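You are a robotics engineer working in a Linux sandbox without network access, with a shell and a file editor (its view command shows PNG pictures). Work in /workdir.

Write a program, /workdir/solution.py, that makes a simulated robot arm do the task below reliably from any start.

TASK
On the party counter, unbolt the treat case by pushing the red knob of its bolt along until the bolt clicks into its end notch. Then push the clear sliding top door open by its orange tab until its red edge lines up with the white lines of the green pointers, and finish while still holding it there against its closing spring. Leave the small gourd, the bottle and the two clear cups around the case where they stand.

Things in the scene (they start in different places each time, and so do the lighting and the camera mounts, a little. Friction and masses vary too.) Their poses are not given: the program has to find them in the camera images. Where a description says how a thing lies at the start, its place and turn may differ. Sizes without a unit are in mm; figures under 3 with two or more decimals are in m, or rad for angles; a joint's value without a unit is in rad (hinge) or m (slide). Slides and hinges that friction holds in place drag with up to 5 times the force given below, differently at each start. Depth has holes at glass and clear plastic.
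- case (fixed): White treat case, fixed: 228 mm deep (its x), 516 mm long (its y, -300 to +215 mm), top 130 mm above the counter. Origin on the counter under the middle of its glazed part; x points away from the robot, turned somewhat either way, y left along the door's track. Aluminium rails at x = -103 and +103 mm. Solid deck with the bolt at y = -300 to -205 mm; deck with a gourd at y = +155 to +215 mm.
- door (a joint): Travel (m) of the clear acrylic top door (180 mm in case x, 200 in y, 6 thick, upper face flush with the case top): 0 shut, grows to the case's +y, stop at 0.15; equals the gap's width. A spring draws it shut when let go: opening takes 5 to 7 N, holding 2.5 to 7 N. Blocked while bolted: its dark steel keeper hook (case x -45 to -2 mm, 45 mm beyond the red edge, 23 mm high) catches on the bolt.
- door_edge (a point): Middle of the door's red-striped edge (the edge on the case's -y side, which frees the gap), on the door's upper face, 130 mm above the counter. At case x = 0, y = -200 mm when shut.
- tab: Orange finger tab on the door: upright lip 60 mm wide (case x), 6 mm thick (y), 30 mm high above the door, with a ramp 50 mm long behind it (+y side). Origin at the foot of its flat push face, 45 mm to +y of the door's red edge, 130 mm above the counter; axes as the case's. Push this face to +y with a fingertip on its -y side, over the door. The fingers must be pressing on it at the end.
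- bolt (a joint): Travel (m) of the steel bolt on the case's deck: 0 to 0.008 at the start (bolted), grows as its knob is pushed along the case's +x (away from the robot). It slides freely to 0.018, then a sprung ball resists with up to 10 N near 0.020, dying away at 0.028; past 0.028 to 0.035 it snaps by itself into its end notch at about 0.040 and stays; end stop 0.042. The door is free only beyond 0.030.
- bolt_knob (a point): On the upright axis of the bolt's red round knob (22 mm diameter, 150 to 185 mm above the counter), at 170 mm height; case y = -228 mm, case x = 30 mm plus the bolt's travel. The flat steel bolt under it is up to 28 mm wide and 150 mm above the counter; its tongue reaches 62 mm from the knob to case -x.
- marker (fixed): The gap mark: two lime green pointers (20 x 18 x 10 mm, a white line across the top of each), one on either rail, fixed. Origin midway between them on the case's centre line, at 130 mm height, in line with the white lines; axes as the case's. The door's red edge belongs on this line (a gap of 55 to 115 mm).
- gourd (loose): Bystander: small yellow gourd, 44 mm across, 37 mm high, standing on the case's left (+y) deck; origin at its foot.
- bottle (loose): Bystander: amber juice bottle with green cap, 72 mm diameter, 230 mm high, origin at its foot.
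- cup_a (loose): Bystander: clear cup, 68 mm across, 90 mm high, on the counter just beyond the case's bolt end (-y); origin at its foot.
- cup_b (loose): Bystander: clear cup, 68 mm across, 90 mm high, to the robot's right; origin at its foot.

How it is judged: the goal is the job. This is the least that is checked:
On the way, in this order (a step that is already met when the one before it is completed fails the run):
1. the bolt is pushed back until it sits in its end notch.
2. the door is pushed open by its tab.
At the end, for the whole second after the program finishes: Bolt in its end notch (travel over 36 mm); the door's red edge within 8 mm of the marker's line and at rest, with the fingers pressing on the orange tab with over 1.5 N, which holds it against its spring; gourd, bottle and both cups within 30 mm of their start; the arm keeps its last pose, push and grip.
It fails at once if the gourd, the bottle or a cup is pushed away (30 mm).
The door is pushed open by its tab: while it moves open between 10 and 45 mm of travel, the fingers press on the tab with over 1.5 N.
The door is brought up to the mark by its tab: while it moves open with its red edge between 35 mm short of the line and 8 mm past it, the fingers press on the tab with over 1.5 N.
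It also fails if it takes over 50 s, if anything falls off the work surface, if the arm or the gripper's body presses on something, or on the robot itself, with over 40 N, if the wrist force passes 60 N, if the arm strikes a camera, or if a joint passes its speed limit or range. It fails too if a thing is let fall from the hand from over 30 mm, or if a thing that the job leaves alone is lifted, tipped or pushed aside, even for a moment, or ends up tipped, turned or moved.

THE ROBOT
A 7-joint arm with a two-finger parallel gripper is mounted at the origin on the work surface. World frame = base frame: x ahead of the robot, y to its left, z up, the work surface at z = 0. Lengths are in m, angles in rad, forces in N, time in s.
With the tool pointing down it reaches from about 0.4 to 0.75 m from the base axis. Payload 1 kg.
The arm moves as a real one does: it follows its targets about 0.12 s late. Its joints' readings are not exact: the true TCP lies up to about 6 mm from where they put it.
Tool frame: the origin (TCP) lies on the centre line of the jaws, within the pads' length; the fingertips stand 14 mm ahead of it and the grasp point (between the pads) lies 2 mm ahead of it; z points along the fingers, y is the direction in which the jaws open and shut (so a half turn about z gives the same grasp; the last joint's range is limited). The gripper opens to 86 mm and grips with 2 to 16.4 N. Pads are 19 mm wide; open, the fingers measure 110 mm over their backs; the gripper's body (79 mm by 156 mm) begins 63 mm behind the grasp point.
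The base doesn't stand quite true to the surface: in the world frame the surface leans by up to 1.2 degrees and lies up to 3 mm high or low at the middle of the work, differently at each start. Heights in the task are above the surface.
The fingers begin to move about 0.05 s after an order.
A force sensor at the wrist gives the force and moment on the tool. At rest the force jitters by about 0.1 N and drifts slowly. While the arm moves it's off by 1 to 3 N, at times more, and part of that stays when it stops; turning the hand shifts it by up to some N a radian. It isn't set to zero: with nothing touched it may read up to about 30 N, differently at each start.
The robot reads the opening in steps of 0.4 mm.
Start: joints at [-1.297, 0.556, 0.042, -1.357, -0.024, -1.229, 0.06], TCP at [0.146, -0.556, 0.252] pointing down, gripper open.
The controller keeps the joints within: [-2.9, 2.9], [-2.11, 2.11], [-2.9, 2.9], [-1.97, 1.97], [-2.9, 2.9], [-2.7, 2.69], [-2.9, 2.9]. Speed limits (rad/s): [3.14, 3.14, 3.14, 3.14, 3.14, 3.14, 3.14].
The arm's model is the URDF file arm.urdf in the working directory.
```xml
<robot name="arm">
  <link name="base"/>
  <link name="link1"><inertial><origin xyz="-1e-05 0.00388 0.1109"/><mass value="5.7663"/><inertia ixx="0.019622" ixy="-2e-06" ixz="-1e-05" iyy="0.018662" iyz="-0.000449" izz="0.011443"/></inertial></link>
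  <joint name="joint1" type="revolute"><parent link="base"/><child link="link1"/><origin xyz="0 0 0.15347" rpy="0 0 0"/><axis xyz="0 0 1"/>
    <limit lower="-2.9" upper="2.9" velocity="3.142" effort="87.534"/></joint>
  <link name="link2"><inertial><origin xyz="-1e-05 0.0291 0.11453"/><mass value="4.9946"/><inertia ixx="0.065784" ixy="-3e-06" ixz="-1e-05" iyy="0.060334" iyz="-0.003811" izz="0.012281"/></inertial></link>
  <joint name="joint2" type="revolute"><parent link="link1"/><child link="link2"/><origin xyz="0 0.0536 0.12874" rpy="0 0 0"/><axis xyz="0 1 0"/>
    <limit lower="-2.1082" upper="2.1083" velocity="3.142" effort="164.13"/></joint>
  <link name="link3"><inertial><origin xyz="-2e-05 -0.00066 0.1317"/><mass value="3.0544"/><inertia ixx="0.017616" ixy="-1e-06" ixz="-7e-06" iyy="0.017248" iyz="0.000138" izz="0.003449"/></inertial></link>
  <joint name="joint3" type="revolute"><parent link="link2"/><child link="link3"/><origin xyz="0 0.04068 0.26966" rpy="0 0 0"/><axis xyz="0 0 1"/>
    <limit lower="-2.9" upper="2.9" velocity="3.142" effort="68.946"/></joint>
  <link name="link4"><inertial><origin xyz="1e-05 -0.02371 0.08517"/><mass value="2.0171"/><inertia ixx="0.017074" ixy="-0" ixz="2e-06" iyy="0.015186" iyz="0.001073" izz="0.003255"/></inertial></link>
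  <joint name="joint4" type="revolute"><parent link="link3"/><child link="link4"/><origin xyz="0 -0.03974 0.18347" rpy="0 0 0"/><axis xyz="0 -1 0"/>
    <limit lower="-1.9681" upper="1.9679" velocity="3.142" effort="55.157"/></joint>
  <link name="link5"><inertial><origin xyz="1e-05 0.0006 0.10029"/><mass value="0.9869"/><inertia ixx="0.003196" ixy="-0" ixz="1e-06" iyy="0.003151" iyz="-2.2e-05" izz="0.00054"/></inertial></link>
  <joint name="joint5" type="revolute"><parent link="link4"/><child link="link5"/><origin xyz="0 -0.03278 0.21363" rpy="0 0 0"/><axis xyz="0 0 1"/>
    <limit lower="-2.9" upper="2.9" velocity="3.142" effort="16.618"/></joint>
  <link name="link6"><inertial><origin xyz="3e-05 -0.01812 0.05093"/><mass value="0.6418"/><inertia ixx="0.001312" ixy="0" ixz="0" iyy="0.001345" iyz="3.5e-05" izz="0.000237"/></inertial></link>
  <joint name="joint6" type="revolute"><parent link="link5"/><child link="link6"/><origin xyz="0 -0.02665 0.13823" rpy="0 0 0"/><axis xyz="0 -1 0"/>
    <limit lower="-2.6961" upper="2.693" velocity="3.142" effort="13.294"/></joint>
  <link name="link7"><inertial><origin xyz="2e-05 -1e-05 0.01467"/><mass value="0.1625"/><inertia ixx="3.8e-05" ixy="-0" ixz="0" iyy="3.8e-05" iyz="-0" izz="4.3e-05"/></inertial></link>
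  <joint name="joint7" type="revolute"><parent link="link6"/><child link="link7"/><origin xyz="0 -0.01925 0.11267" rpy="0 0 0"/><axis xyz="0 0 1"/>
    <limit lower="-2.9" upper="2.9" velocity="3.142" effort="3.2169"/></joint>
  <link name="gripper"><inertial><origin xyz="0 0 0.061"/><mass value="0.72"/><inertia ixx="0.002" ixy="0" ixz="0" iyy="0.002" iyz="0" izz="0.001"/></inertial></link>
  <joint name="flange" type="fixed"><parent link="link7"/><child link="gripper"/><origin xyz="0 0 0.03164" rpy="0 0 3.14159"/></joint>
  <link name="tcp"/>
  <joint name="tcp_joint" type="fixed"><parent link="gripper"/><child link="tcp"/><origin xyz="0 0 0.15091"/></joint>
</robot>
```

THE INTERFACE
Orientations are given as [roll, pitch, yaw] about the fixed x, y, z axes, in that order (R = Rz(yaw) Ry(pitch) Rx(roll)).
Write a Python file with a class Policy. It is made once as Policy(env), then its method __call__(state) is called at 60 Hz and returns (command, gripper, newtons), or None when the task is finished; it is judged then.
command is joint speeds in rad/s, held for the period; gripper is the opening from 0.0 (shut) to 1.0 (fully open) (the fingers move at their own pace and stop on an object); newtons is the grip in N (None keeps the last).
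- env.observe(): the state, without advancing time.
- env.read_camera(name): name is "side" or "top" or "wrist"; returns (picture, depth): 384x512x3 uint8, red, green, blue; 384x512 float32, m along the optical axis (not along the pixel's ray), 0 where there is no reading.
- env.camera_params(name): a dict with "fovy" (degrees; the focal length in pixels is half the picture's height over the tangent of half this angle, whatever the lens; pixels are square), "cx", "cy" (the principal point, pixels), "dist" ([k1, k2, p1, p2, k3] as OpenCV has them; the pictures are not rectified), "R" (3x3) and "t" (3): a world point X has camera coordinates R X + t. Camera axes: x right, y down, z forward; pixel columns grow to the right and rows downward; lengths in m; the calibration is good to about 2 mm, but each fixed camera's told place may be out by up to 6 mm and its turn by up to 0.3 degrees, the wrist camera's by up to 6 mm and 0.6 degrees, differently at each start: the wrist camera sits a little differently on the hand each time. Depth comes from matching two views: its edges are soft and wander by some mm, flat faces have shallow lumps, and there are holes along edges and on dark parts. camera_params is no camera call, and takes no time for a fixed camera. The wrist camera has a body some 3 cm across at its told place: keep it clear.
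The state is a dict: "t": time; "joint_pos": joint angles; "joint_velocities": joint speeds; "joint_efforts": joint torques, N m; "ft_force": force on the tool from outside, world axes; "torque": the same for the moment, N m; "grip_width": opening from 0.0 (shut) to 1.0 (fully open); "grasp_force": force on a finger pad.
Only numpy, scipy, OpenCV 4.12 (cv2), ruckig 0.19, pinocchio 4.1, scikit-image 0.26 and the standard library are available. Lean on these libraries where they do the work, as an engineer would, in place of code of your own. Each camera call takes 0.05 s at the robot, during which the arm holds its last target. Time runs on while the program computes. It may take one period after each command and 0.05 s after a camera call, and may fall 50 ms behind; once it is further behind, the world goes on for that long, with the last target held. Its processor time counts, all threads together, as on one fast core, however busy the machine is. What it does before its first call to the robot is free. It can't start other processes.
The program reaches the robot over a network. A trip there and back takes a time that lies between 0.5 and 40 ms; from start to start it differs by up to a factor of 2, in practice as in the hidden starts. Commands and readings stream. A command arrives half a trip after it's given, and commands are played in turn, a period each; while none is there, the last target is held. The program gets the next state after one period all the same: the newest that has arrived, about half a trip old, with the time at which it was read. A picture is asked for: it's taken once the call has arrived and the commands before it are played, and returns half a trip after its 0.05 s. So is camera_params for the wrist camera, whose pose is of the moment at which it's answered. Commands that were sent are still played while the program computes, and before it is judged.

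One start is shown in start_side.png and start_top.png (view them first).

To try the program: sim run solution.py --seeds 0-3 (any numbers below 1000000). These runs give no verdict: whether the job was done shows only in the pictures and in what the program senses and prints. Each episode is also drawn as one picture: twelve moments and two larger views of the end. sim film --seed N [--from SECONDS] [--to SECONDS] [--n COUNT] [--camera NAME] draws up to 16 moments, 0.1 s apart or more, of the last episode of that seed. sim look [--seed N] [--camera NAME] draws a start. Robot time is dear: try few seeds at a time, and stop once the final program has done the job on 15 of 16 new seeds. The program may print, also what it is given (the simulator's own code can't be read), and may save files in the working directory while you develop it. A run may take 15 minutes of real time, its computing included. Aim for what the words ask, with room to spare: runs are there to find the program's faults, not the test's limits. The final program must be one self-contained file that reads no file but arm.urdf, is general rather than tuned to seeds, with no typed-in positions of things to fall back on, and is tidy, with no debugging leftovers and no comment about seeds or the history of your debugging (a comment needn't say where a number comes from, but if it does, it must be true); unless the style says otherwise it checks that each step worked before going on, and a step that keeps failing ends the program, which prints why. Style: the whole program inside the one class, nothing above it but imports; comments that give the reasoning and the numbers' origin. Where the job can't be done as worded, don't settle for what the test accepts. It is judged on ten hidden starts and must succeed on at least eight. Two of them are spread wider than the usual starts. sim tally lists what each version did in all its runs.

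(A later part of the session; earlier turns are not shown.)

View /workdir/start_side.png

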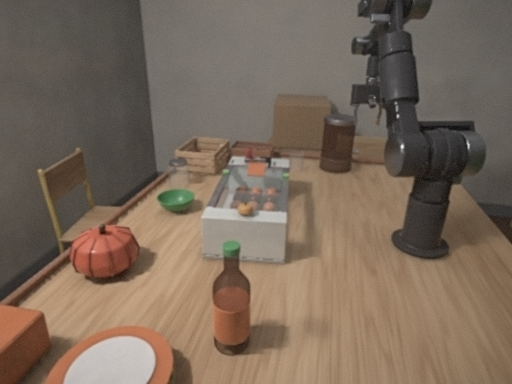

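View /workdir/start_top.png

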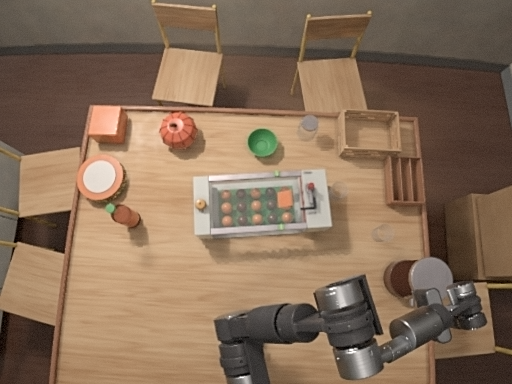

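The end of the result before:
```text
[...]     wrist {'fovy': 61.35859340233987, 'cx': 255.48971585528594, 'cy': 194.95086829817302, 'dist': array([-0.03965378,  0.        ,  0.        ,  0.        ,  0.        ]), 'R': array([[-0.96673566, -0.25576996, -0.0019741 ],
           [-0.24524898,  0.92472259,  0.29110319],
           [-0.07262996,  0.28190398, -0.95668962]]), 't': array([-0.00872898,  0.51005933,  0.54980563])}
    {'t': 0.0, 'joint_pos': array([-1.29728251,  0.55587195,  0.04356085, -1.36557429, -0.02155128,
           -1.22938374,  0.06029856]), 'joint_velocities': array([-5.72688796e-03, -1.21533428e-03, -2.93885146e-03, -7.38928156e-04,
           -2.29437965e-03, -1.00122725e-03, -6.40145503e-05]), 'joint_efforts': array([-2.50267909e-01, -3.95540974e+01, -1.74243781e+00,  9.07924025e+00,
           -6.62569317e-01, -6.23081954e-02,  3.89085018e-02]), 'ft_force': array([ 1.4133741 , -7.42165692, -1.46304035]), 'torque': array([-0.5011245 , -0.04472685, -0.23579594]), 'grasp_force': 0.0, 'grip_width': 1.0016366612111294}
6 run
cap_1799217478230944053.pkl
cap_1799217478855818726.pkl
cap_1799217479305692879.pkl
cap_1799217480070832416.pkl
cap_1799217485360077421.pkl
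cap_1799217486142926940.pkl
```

```bash
cd /workdir; cat > dev/v.py <<'E'
import pickle,glob,numpy as np,cv2,pinocchio as pin
np.set_printoptions(precision=4,suppress=True)
m=pin.buildModelFromUrdf('arm.urdf');D=m.createData();f=m.getFrameId('tcp')
rows=[]
for fn in sorted(glob.glob('data/cap_*')):
    d=pickle.load(open(fn,'rb'))
    pin.framesForwardKinematics(m,D,d['state']['joint_pos']);T=D.oMf[f]
    p=d['wrist'][2]; c=-p['R'].T@p['t']
    print(T.translation,T.rotation.T@(c-T.translation)); print(T.rotation.T@p['R'].T)
    im,dep,p=d['top']; print('top',-p['R'].T@p['t'], 'side',-d['side'][2]['R'].T@d['side'][2]['t'])
    F=192/np.tan(np.radians(p['fovy']/2));K=np.array([[F,0,p['cx']],[0,F,p['cy']],[0,0,1]])
    uv=np.stack(np.meshgrid(np.arange(512.),np.arange(384.)),-1).reshape(-1,1,2)
    n=cv2.undistortPoints(uv,K,p['dist']).reshape(384,512,2)
    P=(np.dstack([n,np.ones((384,512))])*dep[...,None]-p['t'])@p['R']
    z=cv2.applyColorMap(np.clip(P[...,2]/.35*255,0,255).astype('u1'),cv2.COLORMAP_TURBO);z[dep==0]=0
    rows.append(np.hstack([im[90:330,90:480,::-1],z[90:330,90:480]]))
print(T.rotation)
cv2.imwrite('/tmp/a.png',np.hstack([np.vstack(rows[:3]),np.vstack(rows[3:])]))
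E
python dev/v.py
```

View /tmp/a.png

```text
[ 0.1468 -0.555   0.2457] [ 0.0757  0.0094 -0.1295]
[[ 0.0009 -0.9597 -0.2809]
 [ 1.      0.0007  0.0007]
 [-0.0005 -0.2809  0.9597]]
top [ 0.2365 -0.0212  1.3505] side [0.3365 1.0257 0.5701]
[ 0.1465 -0.5516  0.2429] [ 0.0755  0.0096 -0.1295]
[[ 0.0007 -0.9596 -0.2813]
 [ 1.      0.0005  0.0008]
 [-0.0006 -0.2813  0.9596]]
top [ 0.2208 -0.0244  1.3498] side [0.3213 1.0208 0.6036]
[ 0.1468 -0.5516  0.2428] [ 0.0755  0.0096 -0.1295]
[[ 0.0006 -0.9596 -0.2813]
 [ 1.      0.0004  0.0008]
 [-0.0007 -0.2813  0.9596]]
top [ 0.2118 -0.0302  1.3442] side [0.2961 1.0315 0.5545]
[ 0.1463 -0.5524  0.2494] [ 0.0754  0.0093 -0.1288]
[[ 0.001  -0.9592 -0.2826]
 [ 1.      0.0009  0.0005]
 [-0.0002 -0.2826  0.9592]]
top [ 0.2321 -0.048   1.3275] side [0.3277 1.0045 0.5683]
[ 0.146  -0.5518  0.2428] [ 0.0755  0.0095 -0.1293]
[[ 0.0008 -0.9595 -0.2816]
 [ 1.      0.0006  0.0007]
 [-0.0005 -0.2816  0.9595]]
top [ 0.2311 -0.031   1.3557] side [0.3496 1.     0.5843]
[ 0.1463 -0.5524  0.2494] [ 0.0754  0.0093 -0.1288]
[[ 0.001  -0.9592 -0.2826]
 [ 1.      0.0009  0.0005]
 [-0.0002 -0.2826  0.9592]]
top [ 0.2246 -0.0338  1.3363] side [0.3103 1.0118 0.5911]
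[[ 0.2548 -0.967  -0.0001]
 [-0.967  -0.2548  0.0091]
 [-0.0089 -0.0022 -1.    ]]
```

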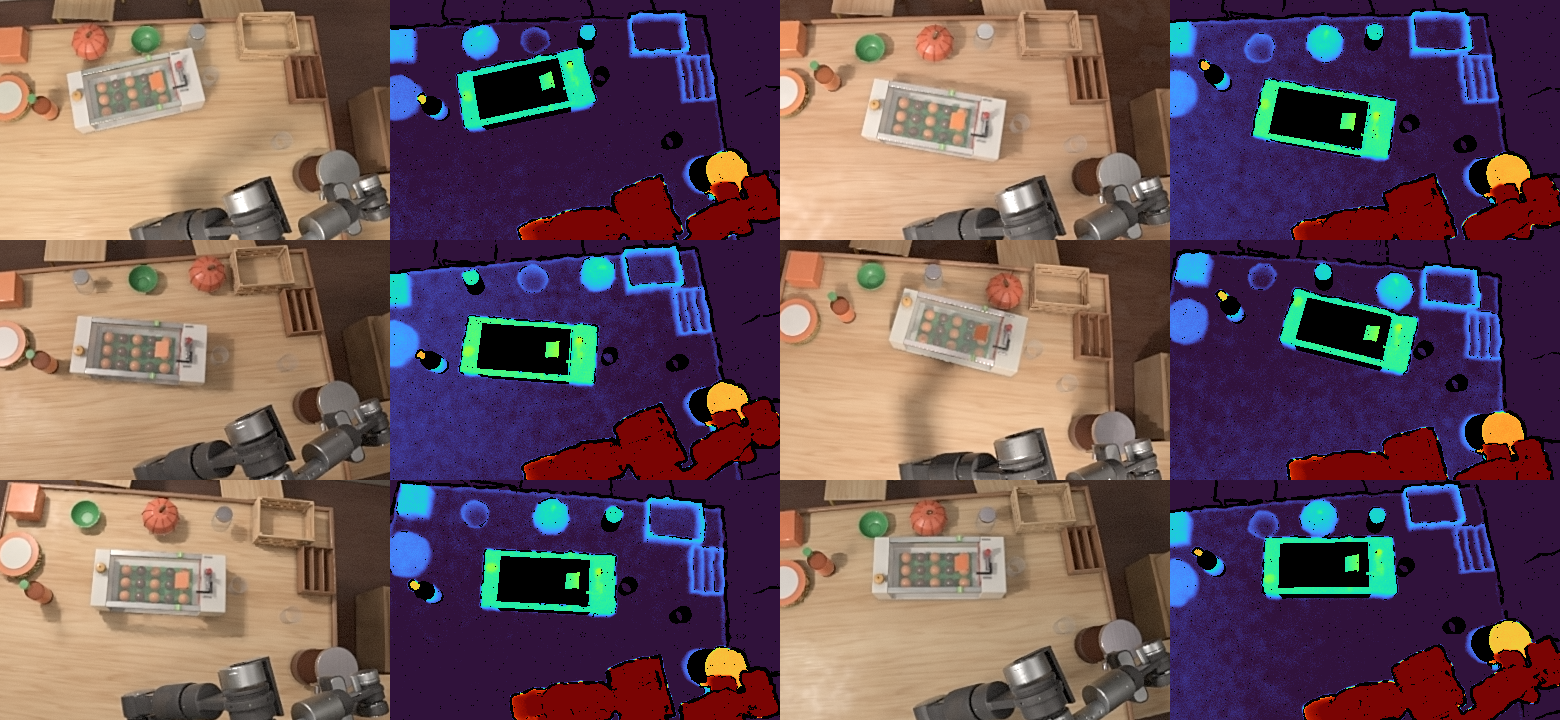

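```bash
cd /workdir; cat > dev/base.py <<'E'
import cv2
import numpy as np
import pinocchio as pin
import pickle, time
from ruckig import InputParameter, Ruckig, Trajectory
from scipy.spatial.transform import Rotation

class Policy:
    DT = 1/60
    def __init__(self, env):
        cv2.setNumThreads(1)
        self.env = env
        self.model = pin.buildModelFromUrdf("arm.urdf")
        self.data = self.model.createData()
        self.tcp = self.model.getFrameId("tcp")
        self.state = env.observe()
        self.q = np.array(self.state["joint_pos"])
        self.grip = 1.0
        self.script = self.run()
        self.log=[]; self.shots={}
    def __call__(self, state):
        self.state = state
        v = next(self.script, None)
        self.log.append((state,self.q.copy()))
        if v is None:
            pickle.dump((self.log,self.shots),open('data/w_%d.pkl'%time.time_ns(),'wb'))
            return None
        return v, self.grip, 16.
    def fk(self,q):
        pin.framesForwardKinematics(self.model,self.data,q)
        T=self.data.oMf[self.tcp]
        return T.translation.copy(),T.rotation.copy()
    def ik(self,q,p,R):
        q=q.copy()
        for _ in range(2):
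            p0,R0=self.fk(q)
            e=np.r_[p-p0,pin.log3(R@R0.T)]
            J=pin.computeFrameJacobian(self.model,self.data,q,self.tcp,pin.LOCAL_WORLD_ALIGNED)
            J[:,2]=0
            q+=J.T@np.linalg.solve(J@J.T+1e-4*np.eye(6),e)
        return q
    def profile(self,d,v,a):
        i=InputParameter(1);i.current_position=[0];i.target_position=[d];i.max_velocity=[v];i.max_acceleration=[a];i.max_jerk=[6*a]
        t=Trajectory(1);Ruckig(1).calculate(i,t)
        for k in range(1,int(np.ceil(t.duration/self.DT))+1):
            yield t.at_time(min(k*self.DT,t.duration))[0][0]/d
    def move(self,p,R,v=.25,a=.6):
        p0,R0=self.fk(self.q); w=pin.log3(R@R0.T)
        for s in self.profile(max(np.linalg.norm(p-p0),.25*np.linalg.norm(w),1e-4),v,a):
            q=self.ik(self.q,p0+s*(p-p0),pin.exp3(s*w)@R0)
            dq=np.clip((q-self.q)/self.DT,-2,2); self.q=self.q+dq*self.DT
            yield dq
    def wait(self,t):
        for _ in range(round(t*60)): yield np.zeros(7)
    def shot(self,n,c='wrist'):
        self.shots[n]=(*self.env.read_camera(c),self.env.camera_params(c),self.state)
        return self.shots[n]
    def coarse(self):
        im,dep,p,_=self.shot('top','top')
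        F=192/np.tan(np.radians(p['fovy']/2));K=np.array([[F,0,p['cx']],[0,F,p['cy']],[0,0,1]])
        s=.005
        X,Y=np.meshgrid(np.arange(.1,1.1,s),np.arange(-.6,.6,s),indexing='ij')
        P=np.stack([X,Y,0*X+.13],-1).reshape(-1,3)@p['R'].T+p['t']
        uv=cv2.projectPoints(P,np.zeros(3),np.zeros(3),K,p['dist'])[0].reshape(*X.shape,2).astype('f4')
        d=cv2.remap(dep,uv,None,cv2.INTER_NEAREST)
        top=(abs(d-P[:,2].reshape(X.shape))<.025).astype('f4')
        g=np.arange(-70,71)*s;a,b=np.meshgrid(g,g,indexing='ij');best=(-9,)
        for yaw in np.radians(np.arange(-40,41,1.5)):
            x=np.cos(yaw)*a+np.sin(yaw)*b;y=-np.sin(yaw)*a+np.cos(yaw)*b
            box=lambda hx,y0,y1:(abs(x)<hx)&(y>y0)&(y<y1)
            fr=box(.114,-.3,.215)&~box(.09,-.205,.155)
            t=fr*2.-box(.134,-.32,.235)
            r=cv2.matchTemplate(top,t.astype('f4'),cv2.TM_CCORR)/fr.sum()
            i,j=np.unravel_index(r.argmax(),r.shape)
            if r[i,j]>best[0]:best=(r[i,j],X[i+70,j+70],Y[i+70,j+70],yaw)
        print(best)
        return np.array([best[1],best[2],0]),pin.exp3(np.array([0,0,best[3]]))
    def run(self):
        o,C=self.coarse()
        p,R=self.fk(self.q)
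        yield from self.move(p+[0,0,.12],R)
        Rt=C@np.array([[0,-1,0],[-1,0,0],[0,0,-1.]])
        yield from self.move(o+C@[0,-.17,.33],Rt,.35)
        yield from self.move(o+C@[0,-.13,.25],Rt)
        yield from self.wait(.5); self.shot('open')
        self.grip=0
        yield from self.wait(1.5); self.shot('shut')
        yield from self.move(o+C@[0,-.13,.215],Rt)
        yield from self.wait(.5); self.shot('low')
        yield from self.move(o+C@[0,-.228,.215],Rt)
        yield from self.wait(.5); self.shot('knob'); self.shot('side','side')
E
sim run dev/base.py --seeds 0-2; cat > dev/v2.py <<'E'
import pickle,glob,numpy as np,cv2
rows=[]
for fn in sorted(glob.glob('data/w_*'))[-3:]:
    log,s=pickle.load(open(fn,'rb'))
    rows.append(np.hstack([s[k][0][...,::-1] for k in('open','shut','low','knob')]))
def dv(d):
    z=cv2.applyColorMap(np.clip((d-.08)/.25*255,0,255).astype('u1'),cv2.COLORMAP_TURBO);z[d==0]=0;return z
rows.append(np.hstack([dv(s[k][1]) for k in('open','shut','low','knob')]))
cv2.imwrite('/tmp/a.png',np.vstack(rows))
E
python dev/v2.py
```

View /tmp/a.png

```text
seed 0: ran (10.89 s, 0.27 s of it while the program computed)
  peaks (forces smoothed over 0.04 s; joint_speed as a share of its limit): {'wrist_N': 0.98, 'joint_speed': 0.35}
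  printed:
    (np.float64(0.7879220161673799), np.float64(0.49500000000000033), np.float64(0.035000000000000586), np.float64(-0.2007128639793479))
seed 1: ran (11.46 s, 0.33 s of it while the program computed)
  peaks (forces smoothed over 0.04 s; joint_speed as a share of its limit): {'wrist_N': 1.65, 'joint_speed': 0.24}
  printed:
    (np.float64(0.7527446300715991), np.float64(0.6000000000000004), np.float64(0.12500000000000067), np.float64(0.16580627893946132))
seed 2: ran (11.05 s, 0.21 s of it while the program computed)
  peaks (forces smoothed over 0.04 s; joint_speed as a share of its limit): {'wrist_N': 1.95, 'joint_speed': 0.33}
  printed:
    (np.float64(0.804750593824228), np.float64(0.5400000000000004), np.float64(0.09500000000000064), np.float64(-0.17453292519943295))
seed 0 drawn, picture: /workdir/pics/film_9_0.png
seed 1 drawn, picture: /workdir/pics/film_9_1.png
seed 2 drawn, picture: /workdir/pics/film_9_2.png
3 run
```

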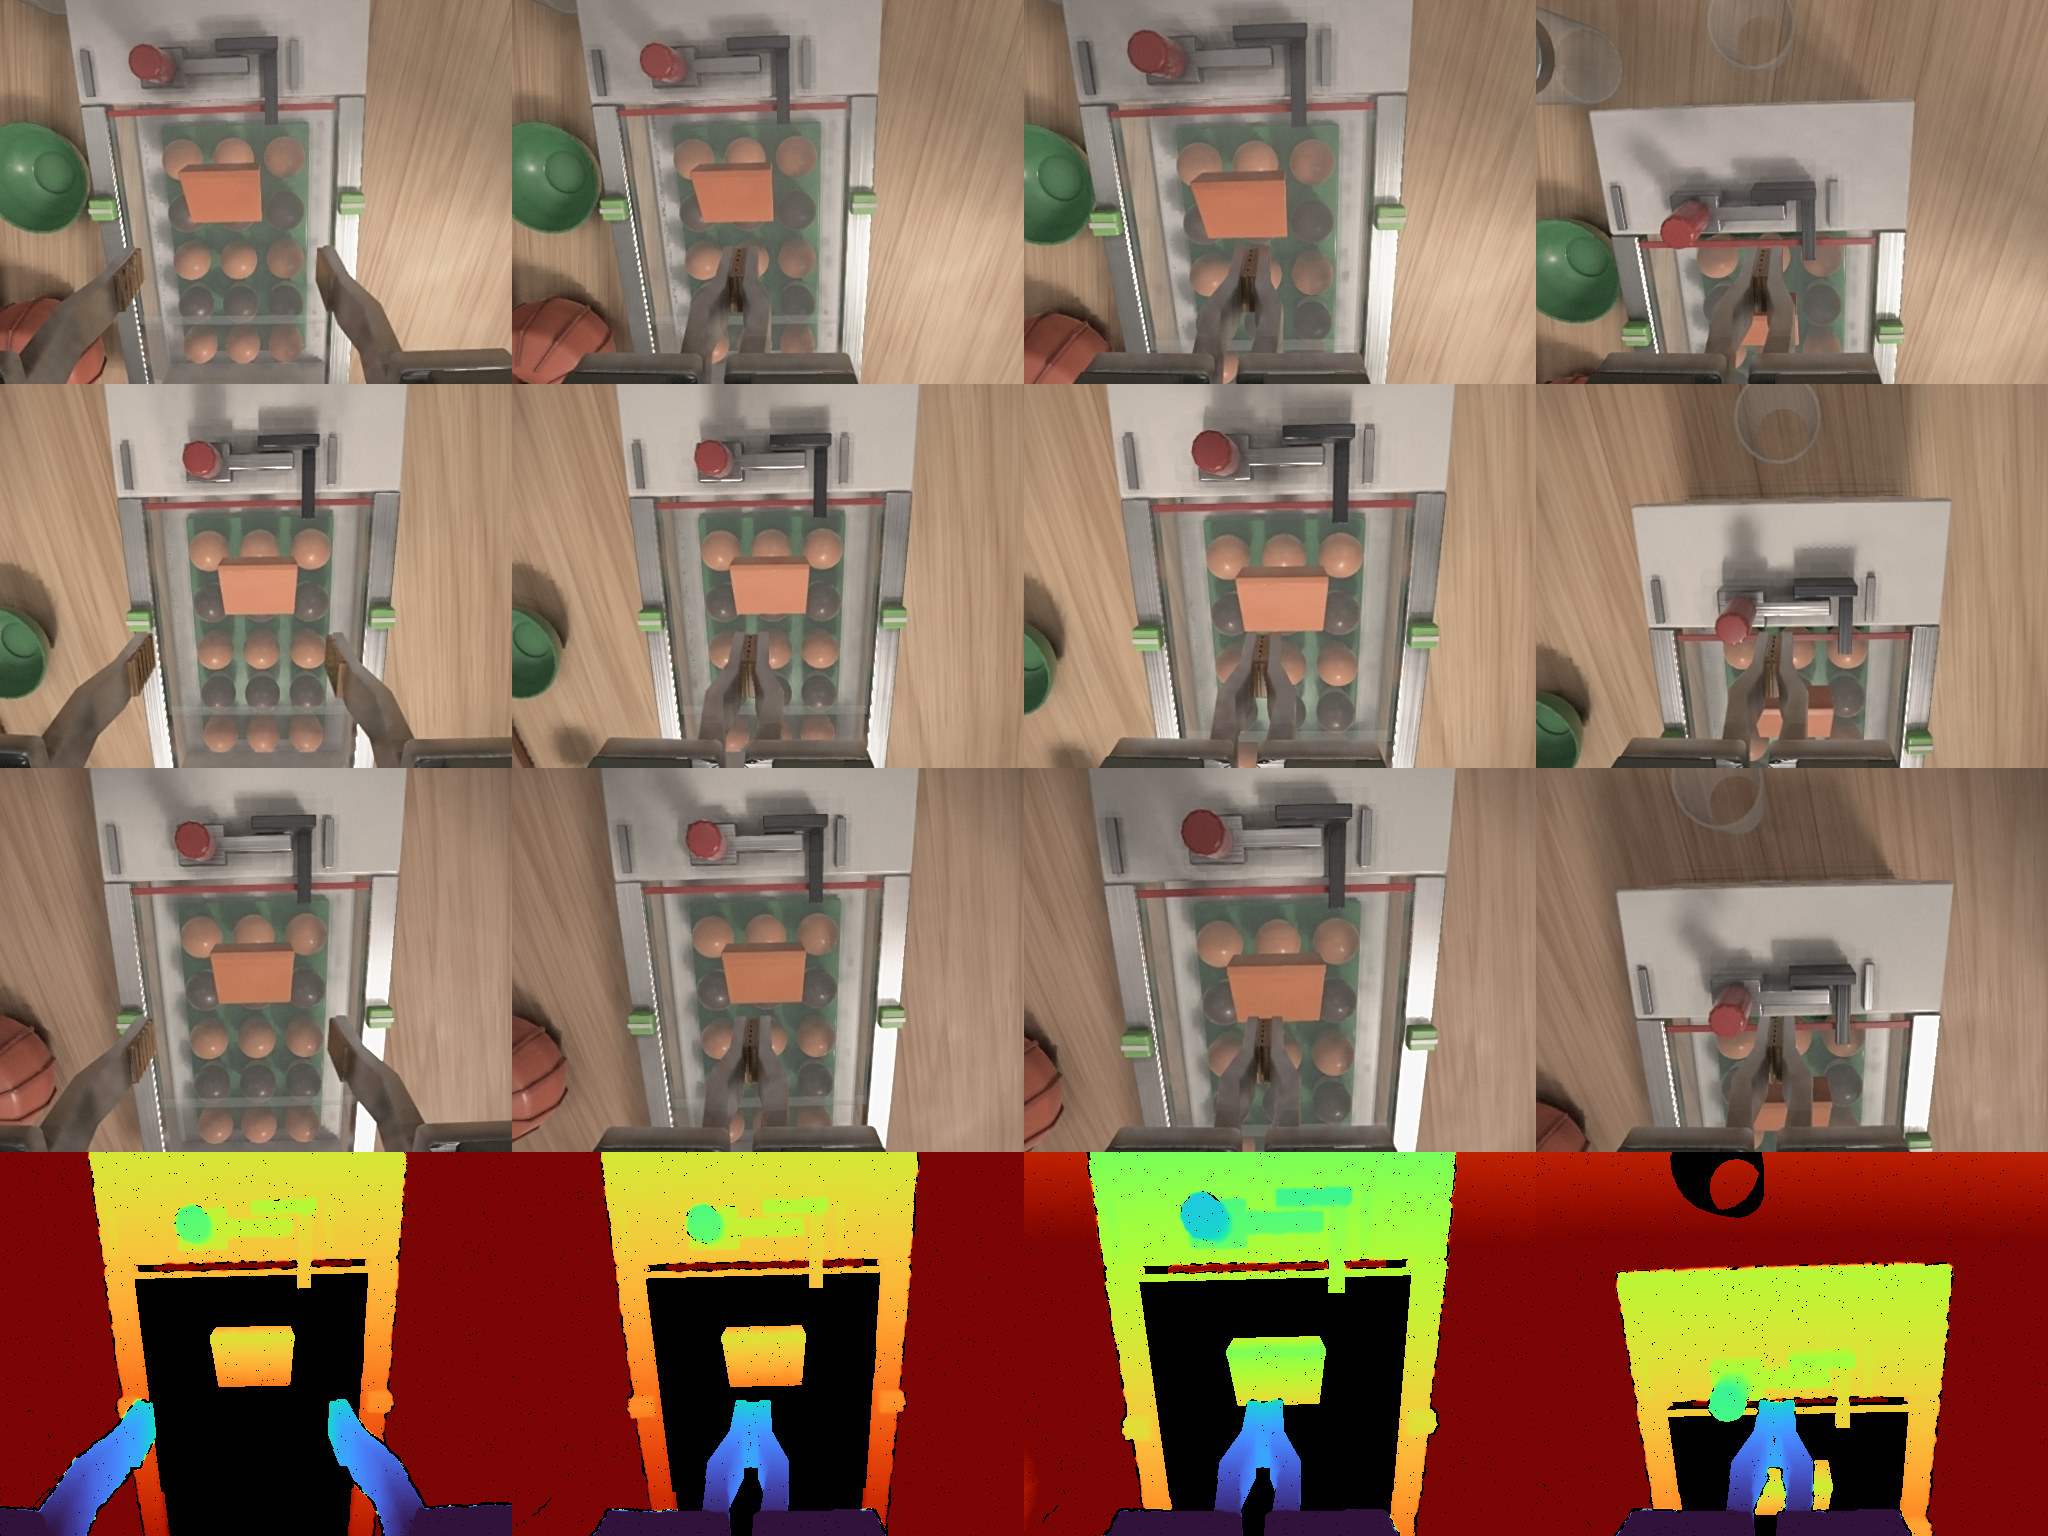

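```bash
cd /workdir; cat > dev/v3.py <<'E'
import pickle,glob,numpy as np,cv2,pinocchio as pin
np.set_printoptions(precision=4,suppress=True,linewidth=160)
m=pin.buildModelFromUrdf('arm.urdf');D=m.createData();f=m.getFrameId('tcp')
def fk(q):
    pin.framesForwardKinematics(m,D,q);T=D.oMf[f];return T.translation.copy(),T.rotation.copy()
def cloud(dep,p):
    F=192/np.tan(np.radians(p['fovy']/2));K=np.array([[F,0,p['cx']],[0,F,p['cy']],[0,0,1]])
    uv=np.stack(np.meshgrid(np.arange(512.),np.arange(384.)),-1).reshape(-1,1,2)
    n=cv2.undistortPoints(uv,K,p['dist']).reshape(384,512,2)
    return (np.dstack([n,np.ones((384,512))])*dep[...,None]-p['t'])@p['R']
rows=[]
for fn in sorted(glob.glob('data/w_*'))[-3:]:
    log,s=pickle.load(open(fn,'rb'))
    for st,q in log[::30]:
        print('%.2f'%st['t'],st['joint_pos']-q,(fk(st['joint_pos'])[0]-fk(q)[0])*1e3,st['ft_force'].round(1),round(st['grip_width'],3))
    for k in('shut','low','knob'):
        im,dep,p,st=s[k];P=cloud(dep,p);t,R=fk(st['joint_pos']);L=(P-t)@R*1e3
        ok=(dep>0)&(abs(L[...,1])<35)&(abs(L[...,0])<25)&(L[...,2]<25)
        for z in range(-40,22,5):
            a=L[ok&(L[...,2]>z)&(L[...,2]<z+5)]
            if len(a)>5 and k=='low':print(z,len(a),np.percentile(a[:,0],[5,50,95]).round(1),np.percentile(a[:,1],[2,50,98]).round(1))
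        print('tip',np.percentile(L[ok&(L[...,2]>0)][:,2],[90,97,99.5]))
    im,dep,p,st=s['low'];P=cloud(dep,p);t,R=fk(st['joint_pos']);L=(P-t)@R*1e3
    out=[]
    for a,b in((0,2),(1,2)):
        c=np.zeros((500,400,3),'u1');ok=(dep>0)&(abs(L[...,1])<39)&(abs(L[...,0])<39)&(L[...,2]<25)&(L[...,2]>-69)
        c[(L[ok][:,b]*5+350).astype(int),(L[ok][:,a]*5+200).astype(int)]=255;c[420]=(0,0,255);c[:,200]=(0,255,0);out.append(c)
    out.append(cv2.resize(im[200:325,190:290,::-1],None,fx=4,fy=4))
    rows.append(np.hstack(out))
cv2.imwrite('/tmp/a.png',np.vstack(rows))
cv2.imwrite('/tmp/b.png',cv2.resize(im[...,::-1],None,fx=3,fy=3,interpolation=cv2.INTER_CUBIC))
E
python dev/v3.py
```

View /tmp/a.png

View /tmp/b.png

View /workdir/pics/film_9_0.png

```text
0.00 [-0.  0.  0. -0. -0.  0.  0.] [ 0.     -0.     -0.0028] [ 0.9 -6.1 -2.7] 1.002
0.88 [-0.0006  0.0079 -0.0001 -0.0491 -0.0022  0.0649  0.0018] [ -0.3937  -0.7644 -21.2353] [ 0.6 -6.1 -2.5] 1.002
1.38 [-0.0022 -0.0087 -0.0003 -0.0106 -0.0035  0.015   0.0012] [-2.0778 -1.0171  1.4332] [ 1.4 -5.9 -1.4] 1.002
1.88 [-0.0327  0.0152 -0.0006  0.0491 -0.0038 -0.02   -0.036 ] [-15.4448 -16.1616   8.8988] [ 0.2 -6.  -1.3] 1.002
2.38 [-0.0844  0.0138 -0.0006  0.0502 -0.0034 -0.022  -0.0927] [-30.7111 -33.0586  10.6652] [ 1.2 -5.7 -1.5] 1.002
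2.88 [-0.0907 -0.0235 -0.0006 -0.0015 -0.0011 -0.0059 -0.0992] [-30.9867 -33.0649  11.0596] [ 0.5 -5.8 -2.2] 1.002
3.38 [-0.0765 -0.0647 -0.0005 -0.0615  0.0057  0.0162 -0.0848] [-32.9529 -30.8788  12.7255] [ 0.8 -7.5 -2.5] 1.002
3.88 [-0.0304 -0.0588  0.0004 -0.0682  0.0056  0.0265 -0.0374] [-18.9081 -14.95    11.4959] [ 0.9 -6.1 -2.5] 1.002
4.38 [-0.0014 -0.0134 -0.0016  0.0063 -0.0011 -0.0064 -0.0023] [-0.8494 -1.9642 10.8179] [ 0.9 -6.1 -1.9] 1.002
4.88 [-0.0137 -0.0162 -0.0015  0.0489 -0.0009 -0.0507 -0.0153] [  2.673  -10.0018  27.0904] [ 1.1 -6.5 -2.1] 1.002
5.38 [-0.     -0.0111 -0.0016  0.0028 -0.0023 -0.0004 -0.    ] [ 1.2011 -1.4521  8.0348] [ 0.9 -6.1 -1.9] 1.002
5.94 [ 0.0001 -0.0111 -0.0016  0.0014 -0.0022 -0.      0.    ] [ 0.8019 -1.357   7.5758] [ 0.8 -6.  -1.8] 0.804
6.44 [ 0.0008 -0.0101 -0.0016  0.0014 -0.0023 -0.0001  0.    ] [ 0.7513 -0.9862  6.9655] [ 0.7 -6.  -2. ] 0.004
6.94 [ 0.0008 -0.01   -0.0016  0.0014 -0.0022 -0.      0.    ] [ 0.7557 -0.9513  6.8799] [ 1.  -5.9 -2. ] 0.004
7.50 [ 0.0009 -0.0132 -0.0016  0.0092 -0.0021 -0.0098 -0.0002] [ 1.0318 -0.9317 11.4987] [ 1.  -6.1 -1.5] 0.004
8.00 [ 0.0012 -0.0106 -0.0015  0.0028 -0.0018 -0.0038 -0.0001] [ 0.6207 -0.5443  7.6593] [ 0.9 -6.1 -2. ] 0.004
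8.50 [ 0.0013 -0.0106 -0.0016  0.0019 -0.0022  0.0001  0.    ] [ 1.4448 -0.5811  7.4345] [ 1.1 -6.2 -1.8] 0.004
9.05 [ 0.0386 -0.0234 -0.0012 -0.026  -0.0014  0.0123  0.0377] [-3.8813 23.617   6.2331] [ 1.7 -5.6 -2.5] 0.004
9.55 [ 0.0011 -0.0111 -0.0017 -0.0009 -0.0023  0.0012  0.0026] [ 0.5406 -0.9187  7.1292] [ 1.1 -6.1 -2. ] 0.004
10.05 [ 0.0009 -0.0108 -0.0015  0.0012 -0.0022 -0.0001 -0.    ] [ 0.9455 -0.9895  7.5954] [ 0.9 -6.1 -1.9] 0.004
tip [11.9442 12.7715 13.8337]
-40 555 [-4.9  7.5  8.5] [-16.2   3.4  10.5]
-35 649 [-7.5  7.5  8.7] [-16.1  -9.6   9.8]
-30 640 [-8.2  7.1  8.5] [-14.8  -8.2   8.4]
-25 538 [-8.   7.1  8.5] [-13.5  -6.9   7.1]
-20 348 [-6.9  7.6  8.5] [-12.3  -6.4   5.9]
-15 707 [-8.9  3.   8.2] [-10.7  -4.    4. ]
-10 262 [6.8 7.7 8.4] [-11.1  -2.7   5.1]
-5 230 [5.7 7.9 8.5] [-11.3  -3.1   5.4]
0 189 [7.  7.9 8.6] [-11.4  -3.    5. ]
5 200 [6.7 7.8 8.5] [-11.2  -2.5   5.2]
10 110 [7.1 7.9 8.7] [-11.2  -4.    4.7]
tip [11.9943 13.0958 13.8489]
tip [11.8419 15.1001 24.0146]
0.00 [-0.  0.  0. -0. -0.  0.  0.] [ 0.     -0.     -0.0028] [-0.2 -2.3 -9.1] 1.002
0.76 [-0.0007  0.0079 -0.0003 -0.0439 -0.0025  0.0647  0.0018] [ -0.0748  -2.5448 -19.4691] [-0.1 -3.  -8.7] 1.002
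1.26 [-0.0022 -0.0089 -0.0005 -0.0056 -0.0038  0.0149  0.0012] [-1.8518 -2.5117  3.3101] [-0.6 -2.9 -7.9] 1.002
1.76 [-0.0314  0.0194 -0.0007  0.064  -0.0046 -0.0228 -0.0462] [-13.5435 -20.1226  11.8105] [-0.2 -4.1 -8.5] 1.002
2.26 [-0.0856  0.024  -0.0009  0.0732 -0.0046 -0.0269 -0.1193] [-26.1943 -39.0737  13.9101] [-0.6 -2.7 -8. ] 1.002
2.76 [-0.1004 -0.0141 -0.0011  0.022  -0.0018 -0.0117 -0.1345] [-25.3088 -38.845   14.0675] [-0.3 -1.4 -9.7] 1.002
3.26 [-0.079  -0.0547 -0.0006 -0.0318  0.0057  0.0045 -0.1107] [-24.0764 -31.5532  15.0885] [-0.9 -3.3 -9. ] 1.002
3.76 [-0.0049 -0.0244 -0.0002 -0.0001  0.0016  0.0029 -0.0112] [-0.8537 -2.0156 12.4872] [-0.5 -2.1 -7.7] 1.002
4.26 [-0.0188 -0.0247 -0.0025  0.0498 -0.0014 -0.0487 -0.0183] [  2.8588 -11.8266  29.8626] [ 0.7 -2.9 -7.6] 1.002
4.76 [-0.0019 -0.0121 -0.0019  0.0142 -0.0018 -0.0067 -0.0025] [ 4.2988 -2.5485 11.0637] [-0.1 -2.5 -8.4] 1.002
5.26 [-0.0005 -0.0112 -0.0022  0.0098 -0.0025 -0.      0.    ] [ 4.3427 -2.0904  9.231 ] [-0.2 -2.7 -8. ] 1.002
5.82 [-0.0005 -0.0112 -0.0022  0.0095 -0.0025 -0.      0.    ] [ 4.2326 -2.0931  9.1442] [-0.3 -2.7 -8. ] 0.206
6.32 [ 0.0002 -0.0112 -0.0022  0.0095 -0.0026 -0.      0.    ] [ 4.2511 -1.7196  9.1405] [-0.3 -2.8 -8. ] 0.004
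6.82 [ 0.0003 -0.0112 -0.0022  0.0095 -0.0025 -0.      0.    ] [ 4.2579 -1.6888  9.1405] [-0.2 -2.6 -8. ] 0.004
7.38 [ 0.0003 -0.0222 -0.0021  0.0263 -0.0013 -0.0285 -0.0008] [ 4.5335 -1.5455 19.8901] [-0.7 -2.5 -7.6] 0.004
7.88 [ 0.0002 -0.0109 -0.0021  0.01   -0.0025  0.0001  0.    ] [ 5.1769 -1.6891  8.9944] [-0.6 -2.9 -8.1] 0.004
8.43 [ 0.025  -0.0083 -0.0013  0.0129 -0.0021 -0.001   0.0225] [ 7.14   11.5365  8.4636] [ 0.3 -2.3 -8. ] 0.004
8.93 [ 0.026  -0.0072 -0.0026  0.0055 -0.0029  0.0014  0.0291] [ 5.9398 10.4807  5.6699] [-0.7 -2.9 -8.4] 0.004
9.43 [ 0.0004 -0.0108 -0.0022  0.0079 -0.0026  0.0008  0.0001] [ 4.0411 -2.4308  8.2727] [-0.5 -2.7 -8. ] 0.004
tip [13.6562 15.1622 16.3167]
-40 496 [-3.5  5.7  6.6] [-11.6   7.8  14.9]
-35 567 [-8.4  5.4  6.3] [-11.9  -5.1  15. ]
-30 635 [-9.5  5.1  6.3] [-10.6  -3.7  13.8]
-25 594 [-10.    5.1   6.4] [-9.1 -2.3 12.2]
-20 393 [-9.2  5.6  6.5] [-7.7 -1.5 11.1]
-15 657 [-10.3   0.9   6.3] [-6.1  1.1  9.4]
-10 293 [-8.3  5.7  6.5] [-6.4  1.   9.4]
-5 210 [5.3 5.8 6.4] [-6.2  2.   9.9]
0 197 [5.4 5.8 6.3] [-6.4  1.9  9.9]
5 175 [5.1 5.7 6.4] [-6.2  0.9  9.4]
10 149 [5.  5.7 6.4] [-6.1  1.8  9.9]
15 17 [3.7 5.2 5.6] [-6.5  5.5  9.3]
20 9 [1.8 2.8 3.5] [-5.   6.4  9.8]
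tip [13.3955 16.2363 21.6977]
tip [14.5741 18.8252 23.1232]
0.00 [-0.  0.  0. -0. -0.  0.  0.] [ 0.     -0.     -0.0028] [  3.3   6.3 -10.6] 1.002
0.82 [-0.0006  0.0144  0.0001 -0.0464 -0.0019  0.0651  0.0018] [  0.1763  -1.8566 -24.0529] [  2.3   6.4 -10.7] 1.002
1.32 [-0.0022 -0.0016 -0.0002 -0.0067 -0.0033  0.0149  0.0012] [-1.5141 -2.7173 -1.2789] [  2.6   6.5 -10.5] 1.002
1.82 [-0.0311  0.0307 -0.0003  0.0644 -0.0038 -0.0235 -0.0493] [-12.791  -20.7307   5.6385] [  2.9   6.1 -11.3] 1.002
2.32 [-0.0855  0.0351 -0.0005  0.0747 -0.0037 -0.0281 -0.1264] [-25.2514 -39.5943   9.0443] [ 2.9  7.6 -9.1] 1.002
2.82 [-0.1004 -0.0032 -0.0007  0.0238 -0.0015 -0.0133 -0.1417] [-24.319  -39.0838   9.6643] [  3.7   6.7 -10.8] 1.002
3.32 [-0.0485 -0.0292 -0.0001 -0.0135  0.0037 -0.0013 -0.0746] [-14.0685 -18.4779   8.9462] [  4.7   5.3 -10.8] 1.002
3.82 [-0.0029 -0.0049 -0.0019  0.0122 -0.0009 -0.0067 -0.0032] [ 1.5471 -2.9538  6.5985] [  4.    6.1 -10.6] 1.002
4.32 [-0.0193 -0.0156 -0.0018  0.0455 -0.0002 -0.0499 -0.0202] [  2.7151 -11.0177  22.2741] [  3.7   6.4 -10.8] 1.002
4.82 [-0.0003 -0.0003 -0.0018  0.01   -0.0021 -0.0003 -0.0001] [ 4.0281 -2.1216  3.4329] [  3.6   6.3 -10.7] 1.002
5.38 [-0.0003 -0.0003 -0.0018  0.0087 -0.0021 -0.0001  0.    ] [ 3.5214 -2.0441  3.0312] [  3.5   6.3 -10.6] 0.804
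5.88 [ 0.0004 -0.0003 -0.0018  0.0086 -0.0021 -0.0001  0.    ] [ 3.559  -1.7233  3.0153] [  3.6   6.2 -10.5] 0.004
6.38 [ 0.0005 -0.0003 -0.0018  0.0087 -0.0021 -0.0001  0.    ] [ 3.5707 -1.6809  3.0158] [  3.7   6.4 -10.8] 0.004
6.93 [ 0.0004 -0.0042 -0.0018  0.016  -0.0018 -0.011  -0.0003] [ 3.808  -1.7543  7.1535] [  3.6   6.5 -10.1] 0.004
7.43 [ 0.0001 -0.0003 -0.0017  0.0101 -0.0018 -0.0044 -0.0001] [ 3.2621 -1.668   3.3312] [  3.6   6.4 -10.9] 0.004
7.93 [ 0.0003  0.0001 -0.0017  0.0087 -0.0021  0.      0.    ] [ 3.8799 -1.7601  2.7209] [  4.    6.5 -10.6] 0.004
8.48 [ 0.0524 -0.0048 -0.0014  0.0008 -0.0017  0.003   0.05  ] [ 8.1798 22.8381  2.6691] [ 3.5  6.4 -9.8] 0.004
8.98 [ 0.0023 -0.0007 -0.002   0.0047 -0.0024  0.0016  0.004 ] [ 2.3758 -1.2851  1.946 ] [  3.4   5.7 -10.3] 0.004
9.48 [ 0.0008 -0.0001 -0.0016  0.0084 -0.0022  0.0001  0.    ] [ 3.384  -2.2213  2.7529] [  3.6   6.2 -10.6] 0.004
tip [11.203  12.348  12.6882]
-40 466 [-1.6  6.8  7.6] [-10.5  -3.5  16.2]
-35 662 [-7.4  6.5  7.4] [-10.   -2.9  16. ]
-30 660 [-8.8  6.3  7.6] [-8.7 -1.5 14.4]
-25 542 [-8.9  6.4  7.6] [-7.2 -0.4 13.2]
-20 352 [-7.6  6.7  7.8] [-6.1 -0.  11.7]
-15 706 [-9.7  2.3  7.5] [-5.   2.4 10.2]
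-10 245 [5.9 7.  7.8] [-5.3  3.1 11.1]
-5 230 [5.8 7.1 7.8] [-5.3  2.5 10.8]
0 192 [6.2 7.1 7.8] [-5.2  3.1 10.4]
5 161 [6.1 6.9 7.9] [-5.   2.8 10.4]
10 55 [5.2 6.4 7.5] [-5.8  1.8 10.4]
15 22 [3.1 4.1 5.1] [-6.2  3.  10.9]
20 14 [0.9 2.1 3.1] [-6.7  2.5 10. ]
tip [12.9653 19.9956 22.8155]
tip [13.1371 19.7787 23.46  ]
```

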